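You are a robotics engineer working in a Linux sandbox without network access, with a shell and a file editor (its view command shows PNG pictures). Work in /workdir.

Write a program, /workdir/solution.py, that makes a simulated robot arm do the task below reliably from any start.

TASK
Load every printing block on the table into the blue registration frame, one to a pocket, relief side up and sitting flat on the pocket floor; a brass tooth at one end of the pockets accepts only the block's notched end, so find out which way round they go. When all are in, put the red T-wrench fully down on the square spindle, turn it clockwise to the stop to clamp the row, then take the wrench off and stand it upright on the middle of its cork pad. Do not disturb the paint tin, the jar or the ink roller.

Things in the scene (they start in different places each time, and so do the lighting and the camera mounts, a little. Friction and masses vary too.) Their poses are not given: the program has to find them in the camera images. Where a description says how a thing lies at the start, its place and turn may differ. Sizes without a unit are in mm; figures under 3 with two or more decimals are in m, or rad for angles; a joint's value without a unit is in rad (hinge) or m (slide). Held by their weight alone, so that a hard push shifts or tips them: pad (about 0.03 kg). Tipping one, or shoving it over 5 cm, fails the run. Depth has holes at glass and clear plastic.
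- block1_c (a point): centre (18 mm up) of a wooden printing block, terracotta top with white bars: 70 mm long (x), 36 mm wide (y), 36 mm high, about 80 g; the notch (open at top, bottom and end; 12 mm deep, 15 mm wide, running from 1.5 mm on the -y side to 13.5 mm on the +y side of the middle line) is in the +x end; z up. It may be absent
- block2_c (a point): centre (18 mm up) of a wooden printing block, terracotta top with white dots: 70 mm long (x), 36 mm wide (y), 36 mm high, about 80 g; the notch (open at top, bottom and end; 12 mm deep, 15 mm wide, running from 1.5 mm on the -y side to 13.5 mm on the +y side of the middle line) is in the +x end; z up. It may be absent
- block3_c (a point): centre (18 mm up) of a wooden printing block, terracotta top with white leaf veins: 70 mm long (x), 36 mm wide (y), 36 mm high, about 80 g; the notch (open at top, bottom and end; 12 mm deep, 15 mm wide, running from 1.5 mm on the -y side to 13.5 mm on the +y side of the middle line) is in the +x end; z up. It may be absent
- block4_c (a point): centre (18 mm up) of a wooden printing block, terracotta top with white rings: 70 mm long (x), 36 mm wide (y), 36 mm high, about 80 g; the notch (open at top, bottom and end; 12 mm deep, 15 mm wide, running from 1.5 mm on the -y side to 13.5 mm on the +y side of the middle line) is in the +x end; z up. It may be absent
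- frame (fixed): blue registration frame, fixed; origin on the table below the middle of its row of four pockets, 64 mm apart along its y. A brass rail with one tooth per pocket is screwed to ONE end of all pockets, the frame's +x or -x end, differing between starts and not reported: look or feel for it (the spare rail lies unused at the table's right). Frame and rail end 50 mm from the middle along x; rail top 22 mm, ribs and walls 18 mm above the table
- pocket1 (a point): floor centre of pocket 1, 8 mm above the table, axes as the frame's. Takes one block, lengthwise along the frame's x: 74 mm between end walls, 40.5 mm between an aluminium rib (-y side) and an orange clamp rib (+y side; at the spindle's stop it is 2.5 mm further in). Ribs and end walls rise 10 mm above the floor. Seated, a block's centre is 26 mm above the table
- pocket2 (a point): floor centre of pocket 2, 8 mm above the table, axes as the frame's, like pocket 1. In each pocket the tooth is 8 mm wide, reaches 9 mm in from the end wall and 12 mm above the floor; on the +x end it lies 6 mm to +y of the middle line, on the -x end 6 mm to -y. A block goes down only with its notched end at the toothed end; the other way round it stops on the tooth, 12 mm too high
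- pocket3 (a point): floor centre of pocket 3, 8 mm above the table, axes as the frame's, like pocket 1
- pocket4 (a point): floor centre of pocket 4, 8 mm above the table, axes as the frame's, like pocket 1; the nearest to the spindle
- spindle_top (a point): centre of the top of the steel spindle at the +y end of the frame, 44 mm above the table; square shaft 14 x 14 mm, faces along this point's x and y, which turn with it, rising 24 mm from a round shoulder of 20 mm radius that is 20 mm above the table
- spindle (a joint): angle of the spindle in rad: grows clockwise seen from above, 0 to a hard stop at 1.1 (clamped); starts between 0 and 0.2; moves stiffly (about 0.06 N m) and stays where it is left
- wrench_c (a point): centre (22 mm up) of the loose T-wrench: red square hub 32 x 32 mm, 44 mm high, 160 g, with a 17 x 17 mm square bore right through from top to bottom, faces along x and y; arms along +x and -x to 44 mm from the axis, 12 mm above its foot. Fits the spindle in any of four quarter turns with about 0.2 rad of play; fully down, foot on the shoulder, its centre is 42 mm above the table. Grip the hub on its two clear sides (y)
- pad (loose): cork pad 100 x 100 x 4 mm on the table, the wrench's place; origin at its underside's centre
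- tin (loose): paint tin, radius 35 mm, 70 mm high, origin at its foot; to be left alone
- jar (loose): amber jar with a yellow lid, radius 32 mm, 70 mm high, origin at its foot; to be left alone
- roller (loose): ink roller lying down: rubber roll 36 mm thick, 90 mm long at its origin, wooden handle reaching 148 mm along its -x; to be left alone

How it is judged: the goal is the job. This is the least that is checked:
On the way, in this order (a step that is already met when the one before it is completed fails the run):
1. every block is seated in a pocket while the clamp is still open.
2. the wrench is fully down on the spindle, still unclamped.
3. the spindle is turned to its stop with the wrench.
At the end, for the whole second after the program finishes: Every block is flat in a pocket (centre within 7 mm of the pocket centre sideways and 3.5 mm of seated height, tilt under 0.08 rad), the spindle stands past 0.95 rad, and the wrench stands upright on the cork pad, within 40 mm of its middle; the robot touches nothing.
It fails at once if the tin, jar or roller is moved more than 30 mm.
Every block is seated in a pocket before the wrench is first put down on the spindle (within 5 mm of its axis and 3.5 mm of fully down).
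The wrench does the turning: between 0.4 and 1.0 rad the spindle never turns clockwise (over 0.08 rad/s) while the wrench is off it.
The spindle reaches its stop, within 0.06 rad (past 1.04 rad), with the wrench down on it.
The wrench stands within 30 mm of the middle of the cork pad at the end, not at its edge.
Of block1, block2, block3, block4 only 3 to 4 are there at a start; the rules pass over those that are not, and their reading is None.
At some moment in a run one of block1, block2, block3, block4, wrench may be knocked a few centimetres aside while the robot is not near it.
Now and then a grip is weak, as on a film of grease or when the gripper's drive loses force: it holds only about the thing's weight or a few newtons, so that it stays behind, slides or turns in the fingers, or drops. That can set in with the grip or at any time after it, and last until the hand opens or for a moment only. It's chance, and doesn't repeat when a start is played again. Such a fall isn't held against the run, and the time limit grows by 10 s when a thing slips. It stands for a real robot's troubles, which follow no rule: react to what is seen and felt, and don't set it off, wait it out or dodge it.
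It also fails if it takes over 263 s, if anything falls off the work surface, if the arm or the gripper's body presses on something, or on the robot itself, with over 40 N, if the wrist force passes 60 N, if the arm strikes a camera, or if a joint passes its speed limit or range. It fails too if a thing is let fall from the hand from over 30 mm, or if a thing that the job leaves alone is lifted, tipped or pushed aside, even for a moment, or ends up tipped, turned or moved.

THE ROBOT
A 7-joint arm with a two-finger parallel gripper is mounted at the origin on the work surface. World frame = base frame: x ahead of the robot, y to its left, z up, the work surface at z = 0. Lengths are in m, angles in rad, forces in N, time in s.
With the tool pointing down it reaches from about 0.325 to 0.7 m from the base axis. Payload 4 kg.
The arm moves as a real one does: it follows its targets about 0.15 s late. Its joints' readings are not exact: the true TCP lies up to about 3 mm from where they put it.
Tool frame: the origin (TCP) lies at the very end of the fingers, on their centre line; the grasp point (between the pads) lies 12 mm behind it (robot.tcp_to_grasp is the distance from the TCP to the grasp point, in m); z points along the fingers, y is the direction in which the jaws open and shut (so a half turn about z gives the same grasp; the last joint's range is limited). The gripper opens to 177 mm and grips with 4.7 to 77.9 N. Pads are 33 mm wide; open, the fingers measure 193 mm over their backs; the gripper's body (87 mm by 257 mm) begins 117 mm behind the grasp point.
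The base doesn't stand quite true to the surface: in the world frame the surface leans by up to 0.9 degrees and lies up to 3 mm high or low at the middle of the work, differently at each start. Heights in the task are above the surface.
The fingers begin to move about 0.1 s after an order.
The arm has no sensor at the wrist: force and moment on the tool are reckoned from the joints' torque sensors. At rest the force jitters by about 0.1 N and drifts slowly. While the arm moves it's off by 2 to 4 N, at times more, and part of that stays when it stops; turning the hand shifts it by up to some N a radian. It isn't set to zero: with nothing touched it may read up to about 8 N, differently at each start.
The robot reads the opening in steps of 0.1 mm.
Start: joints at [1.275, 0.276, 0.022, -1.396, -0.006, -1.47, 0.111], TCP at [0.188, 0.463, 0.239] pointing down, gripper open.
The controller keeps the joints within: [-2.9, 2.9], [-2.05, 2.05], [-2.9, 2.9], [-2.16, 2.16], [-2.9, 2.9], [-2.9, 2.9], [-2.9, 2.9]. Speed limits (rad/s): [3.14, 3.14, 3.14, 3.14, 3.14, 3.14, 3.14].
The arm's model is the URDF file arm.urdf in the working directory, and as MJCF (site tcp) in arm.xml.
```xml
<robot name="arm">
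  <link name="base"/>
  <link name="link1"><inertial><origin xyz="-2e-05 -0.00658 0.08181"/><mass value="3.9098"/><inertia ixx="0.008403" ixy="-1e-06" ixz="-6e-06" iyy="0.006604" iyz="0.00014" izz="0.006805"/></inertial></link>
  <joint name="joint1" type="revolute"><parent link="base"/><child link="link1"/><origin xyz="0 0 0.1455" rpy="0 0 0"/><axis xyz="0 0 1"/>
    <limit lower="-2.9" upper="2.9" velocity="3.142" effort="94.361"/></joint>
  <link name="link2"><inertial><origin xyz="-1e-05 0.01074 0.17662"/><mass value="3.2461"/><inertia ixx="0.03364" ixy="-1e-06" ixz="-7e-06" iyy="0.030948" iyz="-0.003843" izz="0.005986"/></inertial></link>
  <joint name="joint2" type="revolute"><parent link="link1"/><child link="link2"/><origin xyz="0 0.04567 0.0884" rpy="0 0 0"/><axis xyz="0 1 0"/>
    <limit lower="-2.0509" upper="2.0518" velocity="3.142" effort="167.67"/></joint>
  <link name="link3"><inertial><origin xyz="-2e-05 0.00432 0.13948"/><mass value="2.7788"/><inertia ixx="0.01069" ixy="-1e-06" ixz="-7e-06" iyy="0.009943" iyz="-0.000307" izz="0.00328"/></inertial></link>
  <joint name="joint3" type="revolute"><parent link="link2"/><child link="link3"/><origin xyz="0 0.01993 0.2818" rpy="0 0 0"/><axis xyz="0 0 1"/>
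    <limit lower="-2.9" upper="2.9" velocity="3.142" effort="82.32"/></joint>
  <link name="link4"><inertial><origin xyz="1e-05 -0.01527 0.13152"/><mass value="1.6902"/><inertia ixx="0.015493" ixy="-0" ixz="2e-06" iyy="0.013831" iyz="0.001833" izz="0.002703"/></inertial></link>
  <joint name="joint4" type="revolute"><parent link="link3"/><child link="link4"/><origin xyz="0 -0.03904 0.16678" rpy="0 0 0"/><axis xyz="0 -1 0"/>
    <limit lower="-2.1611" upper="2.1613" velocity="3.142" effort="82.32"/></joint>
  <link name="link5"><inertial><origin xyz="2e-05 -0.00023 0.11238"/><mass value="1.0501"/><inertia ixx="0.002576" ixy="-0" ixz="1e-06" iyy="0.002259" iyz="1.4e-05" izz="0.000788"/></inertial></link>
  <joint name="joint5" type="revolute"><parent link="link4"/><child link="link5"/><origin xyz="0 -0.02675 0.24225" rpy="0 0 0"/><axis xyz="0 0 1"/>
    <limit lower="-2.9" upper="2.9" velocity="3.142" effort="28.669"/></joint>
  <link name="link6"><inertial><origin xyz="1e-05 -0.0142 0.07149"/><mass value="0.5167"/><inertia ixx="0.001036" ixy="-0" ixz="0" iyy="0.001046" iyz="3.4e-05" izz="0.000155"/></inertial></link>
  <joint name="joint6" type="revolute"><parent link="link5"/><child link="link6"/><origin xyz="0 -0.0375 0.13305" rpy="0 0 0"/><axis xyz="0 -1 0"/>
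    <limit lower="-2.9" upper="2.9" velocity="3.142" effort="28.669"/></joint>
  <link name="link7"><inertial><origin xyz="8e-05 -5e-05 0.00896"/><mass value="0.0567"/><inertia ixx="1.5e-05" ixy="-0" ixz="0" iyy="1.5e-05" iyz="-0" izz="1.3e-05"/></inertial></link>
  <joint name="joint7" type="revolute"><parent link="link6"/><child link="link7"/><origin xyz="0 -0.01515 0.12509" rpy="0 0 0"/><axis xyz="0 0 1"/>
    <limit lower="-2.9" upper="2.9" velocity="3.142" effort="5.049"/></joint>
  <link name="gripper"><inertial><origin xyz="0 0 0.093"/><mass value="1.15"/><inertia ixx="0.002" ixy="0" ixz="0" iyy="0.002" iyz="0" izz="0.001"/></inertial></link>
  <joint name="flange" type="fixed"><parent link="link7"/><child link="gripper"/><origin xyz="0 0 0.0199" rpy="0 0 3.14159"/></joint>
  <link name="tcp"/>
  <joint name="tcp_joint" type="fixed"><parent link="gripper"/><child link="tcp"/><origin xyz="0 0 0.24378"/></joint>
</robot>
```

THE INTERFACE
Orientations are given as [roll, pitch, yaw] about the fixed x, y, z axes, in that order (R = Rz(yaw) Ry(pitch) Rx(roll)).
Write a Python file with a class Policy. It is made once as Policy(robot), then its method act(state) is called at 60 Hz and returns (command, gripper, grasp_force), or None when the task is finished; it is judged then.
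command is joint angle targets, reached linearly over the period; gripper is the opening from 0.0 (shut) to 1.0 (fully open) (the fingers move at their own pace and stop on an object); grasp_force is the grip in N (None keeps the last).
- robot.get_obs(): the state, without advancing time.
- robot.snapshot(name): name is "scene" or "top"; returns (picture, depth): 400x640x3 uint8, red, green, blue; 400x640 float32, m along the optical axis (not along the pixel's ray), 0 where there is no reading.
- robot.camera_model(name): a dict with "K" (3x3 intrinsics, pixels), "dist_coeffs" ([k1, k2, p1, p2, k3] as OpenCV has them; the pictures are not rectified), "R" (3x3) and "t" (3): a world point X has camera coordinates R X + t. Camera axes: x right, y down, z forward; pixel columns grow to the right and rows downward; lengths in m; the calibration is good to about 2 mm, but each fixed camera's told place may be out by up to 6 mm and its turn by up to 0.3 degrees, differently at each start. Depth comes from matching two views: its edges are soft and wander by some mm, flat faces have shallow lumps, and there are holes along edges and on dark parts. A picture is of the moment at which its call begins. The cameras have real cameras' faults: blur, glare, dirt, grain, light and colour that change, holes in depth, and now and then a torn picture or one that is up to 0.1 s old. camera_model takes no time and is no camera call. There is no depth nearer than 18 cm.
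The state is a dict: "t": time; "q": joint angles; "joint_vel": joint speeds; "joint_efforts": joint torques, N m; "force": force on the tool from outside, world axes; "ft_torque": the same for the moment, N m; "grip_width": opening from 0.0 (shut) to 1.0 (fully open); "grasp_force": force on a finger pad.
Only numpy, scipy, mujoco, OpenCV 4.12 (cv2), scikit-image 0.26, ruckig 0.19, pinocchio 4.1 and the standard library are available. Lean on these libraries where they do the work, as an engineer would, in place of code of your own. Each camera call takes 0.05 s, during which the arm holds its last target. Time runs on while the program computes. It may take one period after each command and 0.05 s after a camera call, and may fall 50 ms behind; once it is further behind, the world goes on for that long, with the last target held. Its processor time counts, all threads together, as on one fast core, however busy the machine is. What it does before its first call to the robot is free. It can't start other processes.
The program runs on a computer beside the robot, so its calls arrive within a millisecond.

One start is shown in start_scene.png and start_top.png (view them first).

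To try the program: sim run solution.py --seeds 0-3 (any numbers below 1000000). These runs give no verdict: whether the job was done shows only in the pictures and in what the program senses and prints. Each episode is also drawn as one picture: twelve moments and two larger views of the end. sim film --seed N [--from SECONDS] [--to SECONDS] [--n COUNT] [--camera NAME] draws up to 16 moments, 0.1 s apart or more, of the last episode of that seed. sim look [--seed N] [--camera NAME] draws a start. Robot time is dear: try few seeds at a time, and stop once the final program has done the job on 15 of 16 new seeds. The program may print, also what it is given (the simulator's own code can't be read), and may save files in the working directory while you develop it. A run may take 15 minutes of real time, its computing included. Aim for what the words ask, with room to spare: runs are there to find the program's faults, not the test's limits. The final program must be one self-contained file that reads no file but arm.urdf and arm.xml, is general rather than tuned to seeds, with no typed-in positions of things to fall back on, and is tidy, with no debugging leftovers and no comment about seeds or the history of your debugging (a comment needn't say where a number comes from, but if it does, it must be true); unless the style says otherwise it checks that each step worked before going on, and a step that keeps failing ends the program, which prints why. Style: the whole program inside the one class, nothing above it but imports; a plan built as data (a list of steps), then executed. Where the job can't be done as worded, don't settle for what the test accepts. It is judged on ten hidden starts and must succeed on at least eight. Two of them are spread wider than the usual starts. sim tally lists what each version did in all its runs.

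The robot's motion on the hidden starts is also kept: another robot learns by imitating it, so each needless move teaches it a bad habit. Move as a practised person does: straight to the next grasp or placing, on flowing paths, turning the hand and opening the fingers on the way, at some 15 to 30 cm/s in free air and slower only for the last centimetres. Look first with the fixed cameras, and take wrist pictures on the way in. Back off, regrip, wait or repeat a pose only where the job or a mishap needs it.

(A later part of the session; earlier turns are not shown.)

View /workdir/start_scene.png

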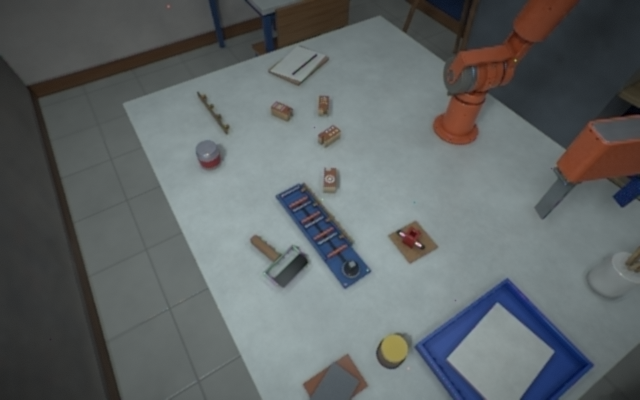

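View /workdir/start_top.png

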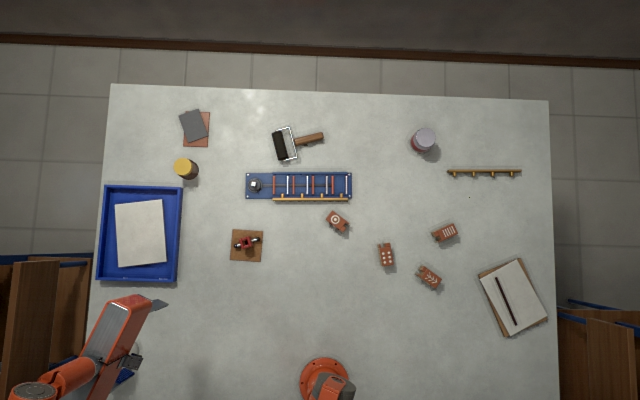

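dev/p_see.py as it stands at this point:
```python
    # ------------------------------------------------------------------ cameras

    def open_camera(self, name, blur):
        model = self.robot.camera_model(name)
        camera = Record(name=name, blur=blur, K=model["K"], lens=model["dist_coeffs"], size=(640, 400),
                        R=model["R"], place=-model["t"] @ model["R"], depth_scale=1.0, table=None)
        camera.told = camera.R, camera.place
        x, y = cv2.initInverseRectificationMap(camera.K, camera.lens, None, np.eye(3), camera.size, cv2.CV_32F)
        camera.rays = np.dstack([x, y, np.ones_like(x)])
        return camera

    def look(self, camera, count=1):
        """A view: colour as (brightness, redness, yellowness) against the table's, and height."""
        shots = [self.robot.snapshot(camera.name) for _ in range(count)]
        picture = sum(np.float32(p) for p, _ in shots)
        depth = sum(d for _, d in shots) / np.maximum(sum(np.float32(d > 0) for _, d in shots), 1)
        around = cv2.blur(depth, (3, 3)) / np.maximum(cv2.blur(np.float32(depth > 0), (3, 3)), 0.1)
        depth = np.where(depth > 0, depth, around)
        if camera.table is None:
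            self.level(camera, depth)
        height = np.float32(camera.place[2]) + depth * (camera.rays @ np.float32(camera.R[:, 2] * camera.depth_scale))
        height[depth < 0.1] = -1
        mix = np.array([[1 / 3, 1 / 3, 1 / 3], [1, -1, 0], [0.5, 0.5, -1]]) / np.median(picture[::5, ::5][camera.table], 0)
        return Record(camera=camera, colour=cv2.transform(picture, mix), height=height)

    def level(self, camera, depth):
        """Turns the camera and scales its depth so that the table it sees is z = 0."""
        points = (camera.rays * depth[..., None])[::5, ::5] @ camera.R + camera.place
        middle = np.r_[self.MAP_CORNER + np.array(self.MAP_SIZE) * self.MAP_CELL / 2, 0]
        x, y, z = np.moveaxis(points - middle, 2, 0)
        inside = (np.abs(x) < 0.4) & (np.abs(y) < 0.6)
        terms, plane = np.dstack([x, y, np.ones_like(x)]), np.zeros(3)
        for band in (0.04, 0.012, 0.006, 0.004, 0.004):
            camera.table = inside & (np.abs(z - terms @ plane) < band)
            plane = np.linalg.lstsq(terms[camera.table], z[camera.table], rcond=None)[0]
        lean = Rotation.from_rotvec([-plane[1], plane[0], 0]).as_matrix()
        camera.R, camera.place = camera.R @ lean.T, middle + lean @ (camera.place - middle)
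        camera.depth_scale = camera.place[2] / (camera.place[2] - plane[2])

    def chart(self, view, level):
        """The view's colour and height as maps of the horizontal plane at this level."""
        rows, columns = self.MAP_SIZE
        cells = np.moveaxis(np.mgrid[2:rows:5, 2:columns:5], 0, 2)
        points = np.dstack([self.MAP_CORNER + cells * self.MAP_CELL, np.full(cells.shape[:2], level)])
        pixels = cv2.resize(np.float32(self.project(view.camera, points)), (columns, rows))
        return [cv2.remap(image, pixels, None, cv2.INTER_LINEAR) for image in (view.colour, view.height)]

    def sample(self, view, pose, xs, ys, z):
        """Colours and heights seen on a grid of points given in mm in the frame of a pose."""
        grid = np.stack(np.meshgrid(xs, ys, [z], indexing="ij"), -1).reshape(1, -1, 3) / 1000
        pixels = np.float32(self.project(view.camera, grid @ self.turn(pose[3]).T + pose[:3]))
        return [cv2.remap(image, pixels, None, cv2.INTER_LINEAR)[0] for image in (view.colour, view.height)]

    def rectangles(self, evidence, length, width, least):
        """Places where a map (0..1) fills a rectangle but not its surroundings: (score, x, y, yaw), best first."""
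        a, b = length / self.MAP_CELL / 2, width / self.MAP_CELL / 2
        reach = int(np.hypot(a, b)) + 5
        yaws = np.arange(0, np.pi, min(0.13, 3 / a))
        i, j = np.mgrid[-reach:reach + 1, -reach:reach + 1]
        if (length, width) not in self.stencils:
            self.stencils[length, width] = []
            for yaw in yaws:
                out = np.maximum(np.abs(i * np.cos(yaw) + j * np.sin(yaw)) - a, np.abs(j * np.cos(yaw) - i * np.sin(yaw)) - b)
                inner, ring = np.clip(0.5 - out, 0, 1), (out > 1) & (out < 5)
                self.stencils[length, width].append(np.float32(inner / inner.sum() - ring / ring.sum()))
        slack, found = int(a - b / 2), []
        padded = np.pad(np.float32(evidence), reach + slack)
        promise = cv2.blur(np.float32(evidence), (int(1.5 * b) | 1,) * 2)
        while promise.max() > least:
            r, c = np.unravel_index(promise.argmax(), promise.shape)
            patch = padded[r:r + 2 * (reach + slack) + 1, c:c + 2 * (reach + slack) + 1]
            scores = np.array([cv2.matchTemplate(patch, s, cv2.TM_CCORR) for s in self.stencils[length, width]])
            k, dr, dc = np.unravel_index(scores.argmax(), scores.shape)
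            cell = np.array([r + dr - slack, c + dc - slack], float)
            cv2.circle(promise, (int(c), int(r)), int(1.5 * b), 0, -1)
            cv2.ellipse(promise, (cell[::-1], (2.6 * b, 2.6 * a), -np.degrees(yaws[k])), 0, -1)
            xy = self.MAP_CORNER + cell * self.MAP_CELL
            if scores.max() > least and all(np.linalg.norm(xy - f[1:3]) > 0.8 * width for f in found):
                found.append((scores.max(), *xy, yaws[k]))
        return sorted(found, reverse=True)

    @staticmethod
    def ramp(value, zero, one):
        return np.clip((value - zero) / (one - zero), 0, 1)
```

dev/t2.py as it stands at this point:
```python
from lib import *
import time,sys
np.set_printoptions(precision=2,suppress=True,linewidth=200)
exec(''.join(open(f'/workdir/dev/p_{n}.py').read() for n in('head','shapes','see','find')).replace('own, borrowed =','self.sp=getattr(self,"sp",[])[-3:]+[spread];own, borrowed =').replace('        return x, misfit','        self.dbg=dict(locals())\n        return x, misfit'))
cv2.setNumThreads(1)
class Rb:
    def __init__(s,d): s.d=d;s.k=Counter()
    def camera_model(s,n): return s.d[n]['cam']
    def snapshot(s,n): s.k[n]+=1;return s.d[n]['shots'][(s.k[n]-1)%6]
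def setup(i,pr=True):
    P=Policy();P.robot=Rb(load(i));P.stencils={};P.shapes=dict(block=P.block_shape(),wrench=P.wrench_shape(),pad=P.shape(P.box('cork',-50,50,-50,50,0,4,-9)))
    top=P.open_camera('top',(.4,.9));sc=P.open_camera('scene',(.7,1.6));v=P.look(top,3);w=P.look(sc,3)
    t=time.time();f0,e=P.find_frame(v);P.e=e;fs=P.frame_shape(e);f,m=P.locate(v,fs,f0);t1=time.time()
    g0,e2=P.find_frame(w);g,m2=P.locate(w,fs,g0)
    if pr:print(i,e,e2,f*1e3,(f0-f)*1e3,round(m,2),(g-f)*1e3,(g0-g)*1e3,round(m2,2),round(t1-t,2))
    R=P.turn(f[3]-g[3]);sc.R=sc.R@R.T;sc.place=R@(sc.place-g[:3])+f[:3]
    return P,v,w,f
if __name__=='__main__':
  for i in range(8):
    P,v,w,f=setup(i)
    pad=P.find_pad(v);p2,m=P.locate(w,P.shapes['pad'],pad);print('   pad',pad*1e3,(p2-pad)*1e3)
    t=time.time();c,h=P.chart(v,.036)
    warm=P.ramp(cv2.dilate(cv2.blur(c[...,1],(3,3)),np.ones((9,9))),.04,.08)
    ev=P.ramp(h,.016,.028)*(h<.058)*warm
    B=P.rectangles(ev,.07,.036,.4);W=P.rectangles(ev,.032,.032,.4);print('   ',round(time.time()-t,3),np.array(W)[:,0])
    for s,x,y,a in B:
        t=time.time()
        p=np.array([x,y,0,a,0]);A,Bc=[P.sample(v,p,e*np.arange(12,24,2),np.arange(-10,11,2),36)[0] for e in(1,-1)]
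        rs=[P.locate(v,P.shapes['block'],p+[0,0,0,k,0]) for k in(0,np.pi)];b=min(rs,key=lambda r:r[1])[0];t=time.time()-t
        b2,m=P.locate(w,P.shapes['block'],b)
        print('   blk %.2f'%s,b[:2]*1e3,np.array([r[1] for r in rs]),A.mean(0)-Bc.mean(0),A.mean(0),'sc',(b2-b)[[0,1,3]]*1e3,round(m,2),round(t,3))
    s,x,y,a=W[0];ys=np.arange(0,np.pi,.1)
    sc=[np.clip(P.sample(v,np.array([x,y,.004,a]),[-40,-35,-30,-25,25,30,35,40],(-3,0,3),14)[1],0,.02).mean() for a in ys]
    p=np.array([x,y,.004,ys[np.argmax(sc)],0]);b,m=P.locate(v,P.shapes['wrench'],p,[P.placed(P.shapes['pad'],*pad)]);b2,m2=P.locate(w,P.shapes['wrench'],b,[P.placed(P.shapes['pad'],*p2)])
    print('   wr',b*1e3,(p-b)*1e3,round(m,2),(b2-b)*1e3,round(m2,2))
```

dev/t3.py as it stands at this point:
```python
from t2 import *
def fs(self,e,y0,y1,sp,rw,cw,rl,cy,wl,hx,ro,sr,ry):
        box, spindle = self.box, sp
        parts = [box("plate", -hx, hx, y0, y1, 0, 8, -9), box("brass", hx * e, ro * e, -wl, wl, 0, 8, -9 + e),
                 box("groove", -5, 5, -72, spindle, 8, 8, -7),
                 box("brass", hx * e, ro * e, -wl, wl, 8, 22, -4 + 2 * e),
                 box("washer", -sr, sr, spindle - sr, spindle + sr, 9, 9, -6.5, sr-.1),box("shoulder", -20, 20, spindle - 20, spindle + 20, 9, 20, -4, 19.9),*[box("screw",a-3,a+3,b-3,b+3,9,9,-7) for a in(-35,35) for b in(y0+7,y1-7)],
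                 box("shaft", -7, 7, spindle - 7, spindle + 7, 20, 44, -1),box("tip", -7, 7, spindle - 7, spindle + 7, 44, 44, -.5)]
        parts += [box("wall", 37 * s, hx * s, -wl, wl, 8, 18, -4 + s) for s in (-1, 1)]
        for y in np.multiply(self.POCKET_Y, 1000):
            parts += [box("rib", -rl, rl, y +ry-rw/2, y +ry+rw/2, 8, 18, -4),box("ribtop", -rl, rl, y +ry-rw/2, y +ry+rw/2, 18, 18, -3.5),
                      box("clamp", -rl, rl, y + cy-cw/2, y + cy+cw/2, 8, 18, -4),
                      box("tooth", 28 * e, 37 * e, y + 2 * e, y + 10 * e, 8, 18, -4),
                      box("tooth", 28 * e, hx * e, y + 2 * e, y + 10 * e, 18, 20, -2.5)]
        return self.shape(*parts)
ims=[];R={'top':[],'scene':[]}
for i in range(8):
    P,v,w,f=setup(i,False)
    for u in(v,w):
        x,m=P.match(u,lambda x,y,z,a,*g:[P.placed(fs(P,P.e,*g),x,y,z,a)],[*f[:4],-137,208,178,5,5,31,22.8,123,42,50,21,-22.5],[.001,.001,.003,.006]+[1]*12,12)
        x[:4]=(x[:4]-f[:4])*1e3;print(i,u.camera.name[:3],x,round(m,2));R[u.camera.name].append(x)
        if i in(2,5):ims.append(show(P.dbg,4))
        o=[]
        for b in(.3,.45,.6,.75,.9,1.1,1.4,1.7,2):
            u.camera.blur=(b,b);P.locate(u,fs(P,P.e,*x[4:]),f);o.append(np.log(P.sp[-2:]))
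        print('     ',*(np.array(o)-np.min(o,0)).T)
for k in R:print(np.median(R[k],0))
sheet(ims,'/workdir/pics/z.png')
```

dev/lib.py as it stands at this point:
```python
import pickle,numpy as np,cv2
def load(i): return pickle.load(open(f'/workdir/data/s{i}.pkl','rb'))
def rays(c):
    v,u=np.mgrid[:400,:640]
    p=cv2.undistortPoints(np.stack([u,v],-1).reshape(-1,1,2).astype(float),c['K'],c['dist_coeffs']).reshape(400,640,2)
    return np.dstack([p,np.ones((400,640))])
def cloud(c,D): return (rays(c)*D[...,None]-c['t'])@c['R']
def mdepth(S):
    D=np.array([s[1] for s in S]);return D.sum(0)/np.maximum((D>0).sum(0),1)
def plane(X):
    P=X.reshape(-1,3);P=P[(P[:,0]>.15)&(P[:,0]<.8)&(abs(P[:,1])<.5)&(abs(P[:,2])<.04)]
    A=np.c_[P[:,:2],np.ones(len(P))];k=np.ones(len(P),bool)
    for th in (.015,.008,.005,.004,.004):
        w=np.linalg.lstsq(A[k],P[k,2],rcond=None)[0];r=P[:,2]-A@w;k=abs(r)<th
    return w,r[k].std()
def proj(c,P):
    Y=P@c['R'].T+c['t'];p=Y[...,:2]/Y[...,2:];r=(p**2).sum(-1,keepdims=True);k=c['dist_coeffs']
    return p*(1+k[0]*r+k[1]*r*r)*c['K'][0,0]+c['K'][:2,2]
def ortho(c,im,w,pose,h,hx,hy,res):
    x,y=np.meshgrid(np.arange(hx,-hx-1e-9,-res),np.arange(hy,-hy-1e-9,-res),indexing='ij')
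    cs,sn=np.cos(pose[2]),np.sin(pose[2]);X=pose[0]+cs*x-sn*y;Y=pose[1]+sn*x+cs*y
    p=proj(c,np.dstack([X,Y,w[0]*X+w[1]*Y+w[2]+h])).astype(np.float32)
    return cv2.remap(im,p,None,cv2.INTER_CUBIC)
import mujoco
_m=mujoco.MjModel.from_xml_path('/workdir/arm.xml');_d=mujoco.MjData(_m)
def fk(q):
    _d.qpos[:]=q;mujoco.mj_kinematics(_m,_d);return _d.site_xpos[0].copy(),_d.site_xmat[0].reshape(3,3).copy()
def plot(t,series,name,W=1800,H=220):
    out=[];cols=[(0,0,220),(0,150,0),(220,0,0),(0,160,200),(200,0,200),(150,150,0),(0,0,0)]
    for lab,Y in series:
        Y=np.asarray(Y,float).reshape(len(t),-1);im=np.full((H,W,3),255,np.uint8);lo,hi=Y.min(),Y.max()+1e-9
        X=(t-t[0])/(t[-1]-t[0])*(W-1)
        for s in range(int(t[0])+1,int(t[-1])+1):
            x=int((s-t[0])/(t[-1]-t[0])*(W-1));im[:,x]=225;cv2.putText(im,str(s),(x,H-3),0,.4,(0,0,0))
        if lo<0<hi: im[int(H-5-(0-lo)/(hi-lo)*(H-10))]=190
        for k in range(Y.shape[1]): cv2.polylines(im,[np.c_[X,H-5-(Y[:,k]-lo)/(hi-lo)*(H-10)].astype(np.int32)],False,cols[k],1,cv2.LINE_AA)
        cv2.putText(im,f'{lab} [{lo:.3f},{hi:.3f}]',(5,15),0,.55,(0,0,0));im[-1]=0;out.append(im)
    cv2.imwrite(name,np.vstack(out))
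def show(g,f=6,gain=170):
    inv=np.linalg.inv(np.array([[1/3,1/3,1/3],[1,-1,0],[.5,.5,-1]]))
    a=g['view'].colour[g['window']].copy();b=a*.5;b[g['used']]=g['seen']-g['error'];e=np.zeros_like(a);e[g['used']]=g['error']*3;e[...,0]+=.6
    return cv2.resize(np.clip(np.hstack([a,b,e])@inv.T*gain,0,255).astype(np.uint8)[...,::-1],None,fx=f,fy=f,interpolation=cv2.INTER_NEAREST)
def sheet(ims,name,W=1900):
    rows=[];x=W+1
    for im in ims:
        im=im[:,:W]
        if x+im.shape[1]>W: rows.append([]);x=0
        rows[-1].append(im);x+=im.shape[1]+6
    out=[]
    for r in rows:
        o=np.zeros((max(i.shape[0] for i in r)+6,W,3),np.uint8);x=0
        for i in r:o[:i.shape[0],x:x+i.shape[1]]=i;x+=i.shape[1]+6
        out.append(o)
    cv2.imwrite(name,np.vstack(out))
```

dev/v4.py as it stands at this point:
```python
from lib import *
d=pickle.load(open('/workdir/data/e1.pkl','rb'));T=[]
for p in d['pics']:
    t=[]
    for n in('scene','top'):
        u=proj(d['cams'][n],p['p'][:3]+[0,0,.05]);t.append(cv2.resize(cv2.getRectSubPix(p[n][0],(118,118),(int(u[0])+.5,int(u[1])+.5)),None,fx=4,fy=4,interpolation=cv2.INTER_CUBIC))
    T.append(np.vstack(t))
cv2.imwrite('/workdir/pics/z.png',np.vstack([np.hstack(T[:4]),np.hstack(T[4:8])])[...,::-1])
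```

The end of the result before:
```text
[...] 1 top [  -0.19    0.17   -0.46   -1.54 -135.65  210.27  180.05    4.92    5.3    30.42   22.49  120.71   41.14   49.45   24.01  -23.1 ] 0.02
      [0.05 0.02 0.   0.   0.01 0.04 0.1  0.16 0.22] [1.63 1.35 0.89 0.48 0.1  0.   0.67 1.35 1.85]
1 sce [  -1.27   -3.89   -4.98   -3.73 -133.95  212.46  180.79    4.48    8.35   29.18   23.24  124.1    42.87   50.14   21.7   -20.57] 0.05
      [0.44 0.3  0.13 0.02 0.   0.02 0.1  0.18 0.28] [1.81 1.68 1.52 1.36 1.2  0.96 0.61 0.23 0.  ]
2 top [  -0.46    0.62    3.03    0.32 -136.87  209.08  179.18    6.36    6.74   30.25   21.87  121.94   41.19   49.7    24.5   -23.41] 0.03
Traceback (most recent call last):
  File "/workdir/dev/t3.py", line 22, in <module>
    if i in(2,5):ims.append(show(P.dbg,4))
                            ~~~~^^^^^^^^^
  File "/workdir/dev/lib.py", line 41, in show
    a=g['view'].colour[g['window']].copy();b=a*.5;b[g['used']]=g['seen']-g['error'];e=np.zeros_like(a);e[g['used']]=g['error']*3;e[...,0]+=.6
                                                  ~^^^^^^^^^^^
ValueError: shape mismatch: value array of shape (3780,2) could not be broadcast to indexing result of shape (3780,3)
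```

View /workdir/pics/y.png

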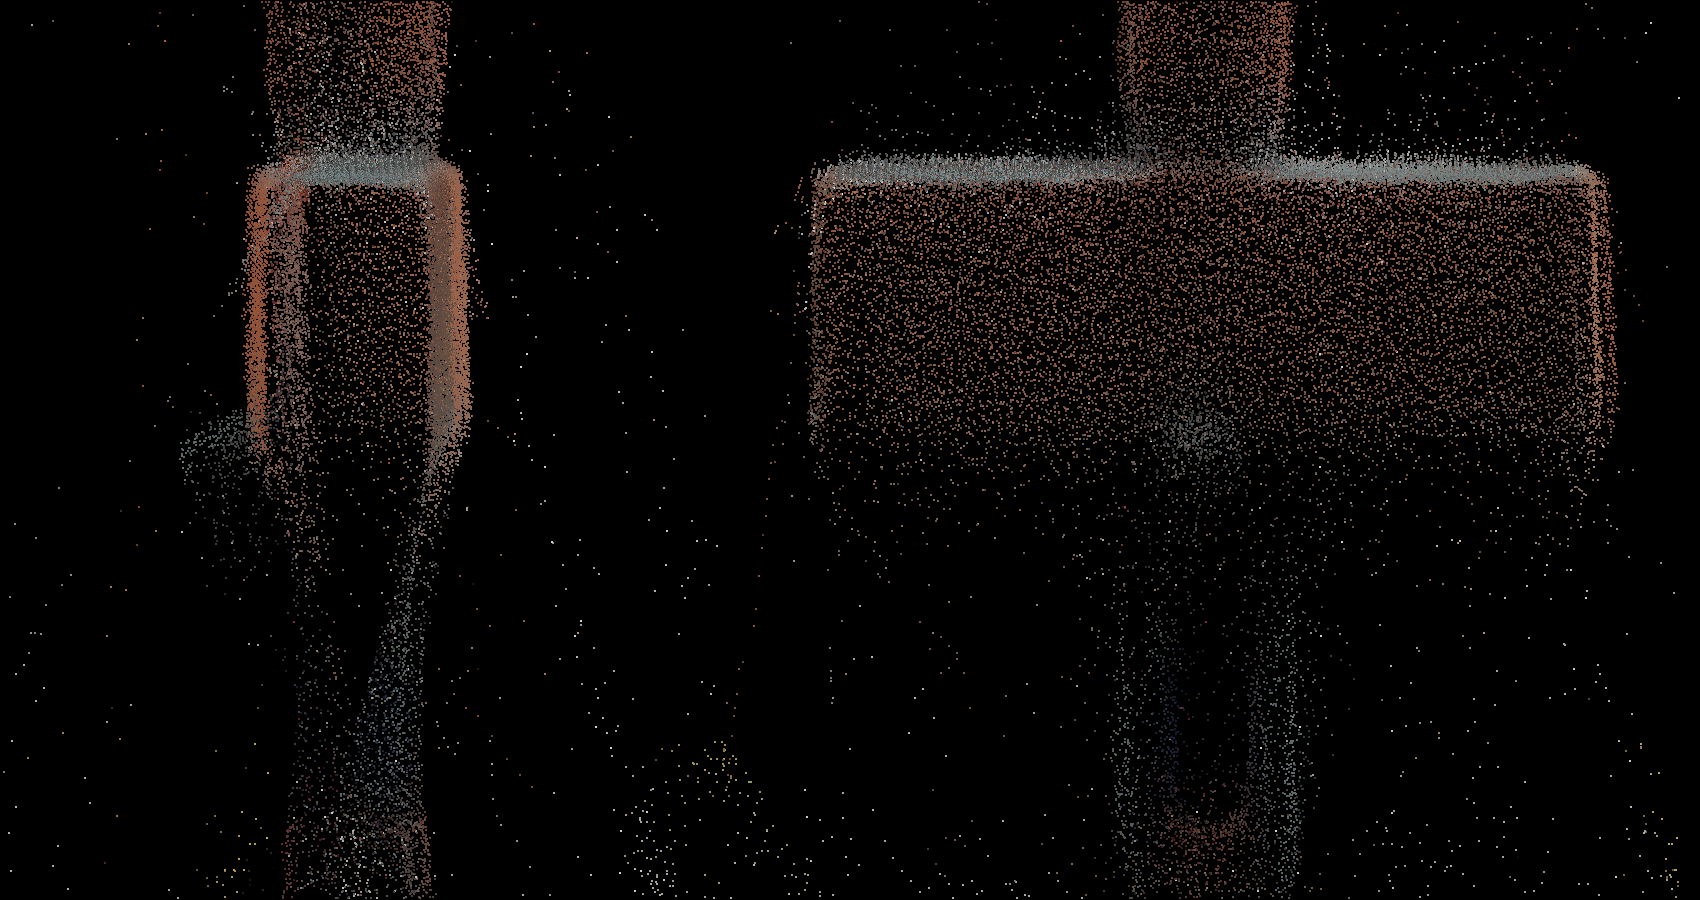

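```bash
cd /workdir; python3 - <<'E'
s=open('dev/p_see.py').read()
a=s.index("        mix = ");b=s.index("        return Record(camera=camera, colour")
s=s[:a]+'''        white, luma = np.median(picture[::5, ::5][camera.table], 0), np.array([0.299, 0.587, 0.114])
        mix = np.array([luma / (luma @ white), (1, -1, 0) / white, (0.5, 0.5, -1) / white])
'''+s[b:]
open('dev/p_see.py','w').write(s)
s=open('dev/t2.py').read().replace("+[spread];own","+[spread];self.er=getattr(self,\"er\",[])[-1:]+[error];own").replace("(.7,1.6)","(.85,2.2)").replace("(.4,.9)","(.5,1.0)")
open('dev/t2.py','w').write(s)
s=open('dev/t3.py').read().replace("(.3,.45,.6,.75,.9,1.1,1.4,1.7,2)","(.3,.5,.7,.9,1.1,1.6,2,2.4,2.8)")
open('dev/t3.py','w').write(s)
s=open('dev/lib.py').read().replace("[[1/3,1/3,1/3]","[[.299,.587,.114]").replace("g['seen']-g['error']","a[g['used']]-np.hstack(g['self'].er)").replace("g['error']*3","np.hstack(g['self'].er)*3")
open('dev/lib.py','w').write(s)
E
cd dev; OMP_NUM_THREADS=1 python3 t3.py
cat > t5.py <<'E'
from t2 import *
d=pickle.load(open('/workdir/data/e1.pkl','rb'));P,v,w,f=setup(2,False);ims=[]
def body(hx,hy,z0,rim,rad,z1=243.8):
    b=P.box
    return P.shape(b('shell',-hx,hx,-hy,hy,z0,z1,5,rad),b('lid',-hx+rim,hx-rim,-hy+rim,hy-rim,z1,z1,6,max(rad-rim,1)),b('?',-32,32,-32,32,z1,z1+1,7,30))
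def mount(l): return P.shape(P.box('?',-66,-28,-18,18,125,170,l))
G=[]
for p in d['pics']:
    x,R=fk(p['st']['q']);R=R@np.diag([1,-1,-1])
    class r:snapshot=lambda n:p[n]
    P.robot=r
    for ref in(v,w):
        u=P.look(ref.camera);mo=mount(8 if ((u.camera.place-x)@R)[0]<-30 else 4);B=body(30,128,140,4,10)
        t=time.time();o,m=P.match(u,lambda a,b:[(s,R,x+[a,b,0]) for s in(B,mo)],[0,0],[.001]*2,8,ref,x[2]+.262);t=time.time()-t
        g,m2=P.match(u,lambda a,b,c,*g:[(s,P.turn(c)@R,x+[a,b,0]) for s in(body(*g),mo)],[*o,0,30,128,140,4,10],[.001,.001,.008,1,1,2,1,2],10,ref,x[2]+.262)
        g[:3]*=1e3;print(p['tag'],u.camera.name,o*1e3,round(m,3),g,round(m2,3),round(t,3));G.append(g)
        if p['tag'] in('gw','s0','p-90'):ims.append(show(P.dbg,3))
print(np.median(G[::2],0),np.median(G[1::2],0));sheet(ims,'/workdir/pics/z.png')
E
OMP_NUM_THREADS=1 python3 t5.py
```

View /workdir/pics/z.png

```text
0 top [  -1.51   -0.47    6.34    0.   -136.2   208.62  178.87    3.48    5.35   30.24   23.52  119.27   41.03   49.89   27.24  -22.18] 0.15
      [0.1  0.06 0.04 0.05 0.05 0.05 0.04 0.02 0.  ] [0.62 0.44 0.21 0.06 0.   0.22 0.47 0.67 0.81]
0 sce [   0.1    -0.8     0.87   -1.06 -135.92  211.81  179.7     4.99    4.78   31.04   23.49  123.79   42.64   48.94   21.43  -20.71] 0.02
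      [0.52 0.28 0.04 0.   0.06 0.39 0.56 0.64 0.7 ] [2.54 2.36 2.13 1.92 1.66 0.83 0.19 0.   0.28]
1 top [  -0.23    0.17   -0.44   -1.13 -135.7   210.19  180.06    4.49    4.68   30.53   22.49  120.94   41.11   49.25   23.63  -23.15] 0.02
      [0.05 0.   0.01 0.04 0.09 0.23 0.34 0.47 0.57] [1.72 1.3  0.69 0.14 0.   1.14 1.86 2.3  2.58]
1 sce [  -2.76   -8.14  -11.59    0.51 -135.76  212.89  181.84    3.93    4.94   30.87   23.69  122.16   43.     49.38   21.96  -20.28] 0.03
      [0.63 0.38 0.2  0.08 0.   0.26 0.38 0.48 0.52] [2.13 1.94 1.74 1.55 1.31 0.59 0.1  0.   0.24]
2 top [  -0.57    0.72    3.52   -0.16 -136.9   208.86  179.11    5.97    5.81   30.25   21.82  121.78   41.13   49.48   24.43  -23.41] 0.03
      [0.01 0.   0.03 0.11 0.22 0.48 0.65 0.76 0.83] [1.33 1.   0.53 0.13 0.   0.84 1.47 1.88 2.13]
2 sce [  -4.91   -7.    -12.27   -2.11 -138.24  211.21  181.24    4.54    6.27   29.81   23.14  121.46   41.97   48.38   21.4   -21.11] 0.03
      [0.51 0.29 0.12 0.   0.   0.26 0.45 0.6  0.7 ] [1.86 1.68 1.47 1.3  1.01 0.35 0.   0.   0.28]
3 top [   0.77    0.14   -4.2    -0.43 -137.31  208.67  180.68    4.38    5.66   31.2    22.49  122.04   41.5    50.42   23.05  -23.82] 0.05
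      [0.04 0.   0.   0.01 0.05 0.11 0.2  0.32 0.39] [1.19 0.9  0.51 0.17 0.   0.48 1.04 1.46 1.75]
3 sce [  -2.     -4.58   -7.26    0.41 -135.46  209.34  180.03    5.6     5.28   30.39   22.73  121.13   41.52   50.38   21.43  -21.47] 0.02
      [0.63 0.34 0.09 0.   0.03 0.32 0.56 0.72 0.84] [2.3  2.11 1.89 1.67 1.41 0.59 0.03 0.   0.38]
4 top [  -0.69    0.17    1.47   -1.43 -135.93  210.44  180.27    5.29    4.61   30.94   22.39  120.72   41.93   49.94   24.64  -22.7 ] 0.05
      [0.03 0.   0.01 0.04 0.08 0.17 0.2  0.24 0.27] [1.28 0.96 0.52 0.16 0.   0.59 1.11 1.46 1.7 ]
4 sce [   0.63    2.5     5.61   -4.59 -133.94  211.31  180.34    5.11    5.63   30.15   22.63  122.49   42.37   48.45   21.33  -20.99] 0.04
      [0.47 0.28 0.09 0.01 0.   0.17 0.35 0.35 0.42] [2.13 1.97 1.76 1.55 1.35 0.72 0.18 0.   0.18]
5 top [   1.48    0.32   -5.92   -0.36 -136.56  210.28  179.88    4.91    5.22   30.31   22.33  121.43   42.2    48.07   23.3   -23.3 ] 0.02
      [0.05 0.   0.03 0.09 0.16 0.27 0.33 0.38 0.45] [1.19 0.8  0.31 0.   0.07 1.1  1.65 2.   2.21]
5 sce [  -1.22   -2.97   -3.8     0.05 -135.61  211.89  181.63    5.33    5.67   30.51   22.84  123.29   41.59   52.26   21.46  -21.09] 0.04
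      [0.52 0.24 0.04 0.   0.1  0.6  0.91 1.13 1.29] [1.88 1.74 1.56 1.4  1.2  0.54 0.09 0.   0.17]
6 top [  -0.11    0.19    3.98   -0.15 -136.38  209.94  180.41    4.27    4.87   31.2    22.29  120.16   41.92   48.51   24.32  -22.98] 0.04
      [0.04 0.   0.08 0.2  0.3  0.48 0.58 0.64 0.7 ] [1.01 0.68 0.26 0.   0.08 1.   1.52 1.84 2.04]
6 sce [   0.18    0.09    1.02    0.7  -134.84  211.36  179.52    4.59    5.64   30.32   22.64  118.72   41.7    52.32   21.54  -21.56] 0.03
      [0.58 0.35 0.12 0.02 0.   0.32 0.61 0.78 0.94] [2.01 1.85 1.67 1.49 1.27 0.61 0.11 0.   0.23]
7 top [   0.21    0.06   -1.97   -2.39 -136.39  210.38  180.79    5.21    5.01   30.58   22.73  121.39   41.05   49.84   23.71  -23.09] 0.03
      [0.11 0.05 0.01 0.   0.   0.05 0.18 0.39 0.53] [1.49 1.13 0.6  0.13 0.   0.88 1.54 2.   2.3 ]
7 sce [   0.23   -0.97    0.75    0.36 -133.3   211.28  181.3     4.8     5.21   30.98   23.48  121.36   41.93   53.51   21.27  -20.25] 0.02
      [0.48 0.27 0.08 0.   0.02 0.38 0.63 0.8  0.9 ] [2.59 2.41 2.18 1.94 1.68 0.92 0.21 0.   0.5 ]
[  -0.17    0.17    0.51   -0.4  -136.39  210.06  180.16    4.7     5.11   30.56   22.44  121.17   41.32   49.66   24.01  -23.12]
[  -0.56   -1.97   -1.53    0.21 -135.54  211.34  180.79    4.89    5.46   30.45   22.99  121.81   41.95   49.88   21.43  -21.04]
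overw top [7.68 2.71] 0.45 [  8.08   3.98 -15.16  26.09 127.41 142.72   3.46  10.13] 0.063 0.034
overw scene [ 4.66 -4.97] 0.067 [ 12.93   2.74  -2.59  25.93 127.45 152.49   7.08  14.46] 0.033 0.047
atw top [7.95 3.27] 0.462 [  7.66   2.75 -14.95  26.1  127.77 141.42   3.58  11.17] 0.064 0.027
atw scene [ 5.32 -5.9 ] 0.076 [ 10.18   0.45  -2.95  26.26 129.19 152.03   4.96  15.11] 0.033 0.043
gw top [7.92 4.3 ] 0.407 [  7.7    2.71 -14.54  26.18 127.93 143.38   3.65  11.48] 0.049 0.028
gw scene [ 5.21 -5.89] 0.075 [  9.47   0.28  -1.79  26.15 129.3  151.41   4.61  14.36] 0.034 0.044
s90 top [6.23 4.65] 0.467 [  7.17   3.47 -13.44  26.14 127.05 142.92   3.76  10.06] 0.106 0.029
s90 scene [ 3.44 -3.37] 0.051 [ 10.75   4.59  -6.72  27.35 125.49 155.5    5.76  14.08] 0.012 0.046
s0 top [3.44 4.14] 0.433 [  7.34  -2.84 -18.73  26.45 121.24 143.19   4.02  11.04] 0.099 0.017
s0 scene [ 2.99 -0.84] 0.127 [  9.71   3.38 -12.38  25.73 126.8  151.53   3.74  11.37] 0.049 0.05
press top [3.13 3.71] 0.451 [  7.    -1.79 -15.59  26.5  123.03 142.81   4.21  11.6 ] 0.087 0.016
press scene [ 3.79 -0.94] 0.12 [  9.35   3.05 -10.86  25.94 126.83 150.15   4.09  12.96] 0.041 0.051
p0 top [3.11 3.32] 0.395 [  6.78   3.05 -11.57  26.51 127.72 139.47   4.22  11.41] 0.101 0.014
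p0 scene [ 4.47 -0.34] 0.08 [  7.76   6.38 -18.14  26.49 126.92 151.11   4.18  13.19] 0.017 0.04
p-90 top [6.82 6.47] 0.436 [  7.28   3.62 -13.32  26.15 127.39 142.86   3.94   9.89] 0.08 0.021
p-90 scene [ 3.57 -4.19] 0.08 [  7.43   1.32  -8.89  29.74 125.45 149.35   2.89  11.9 ] 0.069 0.046
[  7.31   2.9  -14.74  26.17 127.4  142.83   3.85  11.11] [  9.59   2.89  -7.81  26.21 126.87 151.47   4.4   13.63]
```

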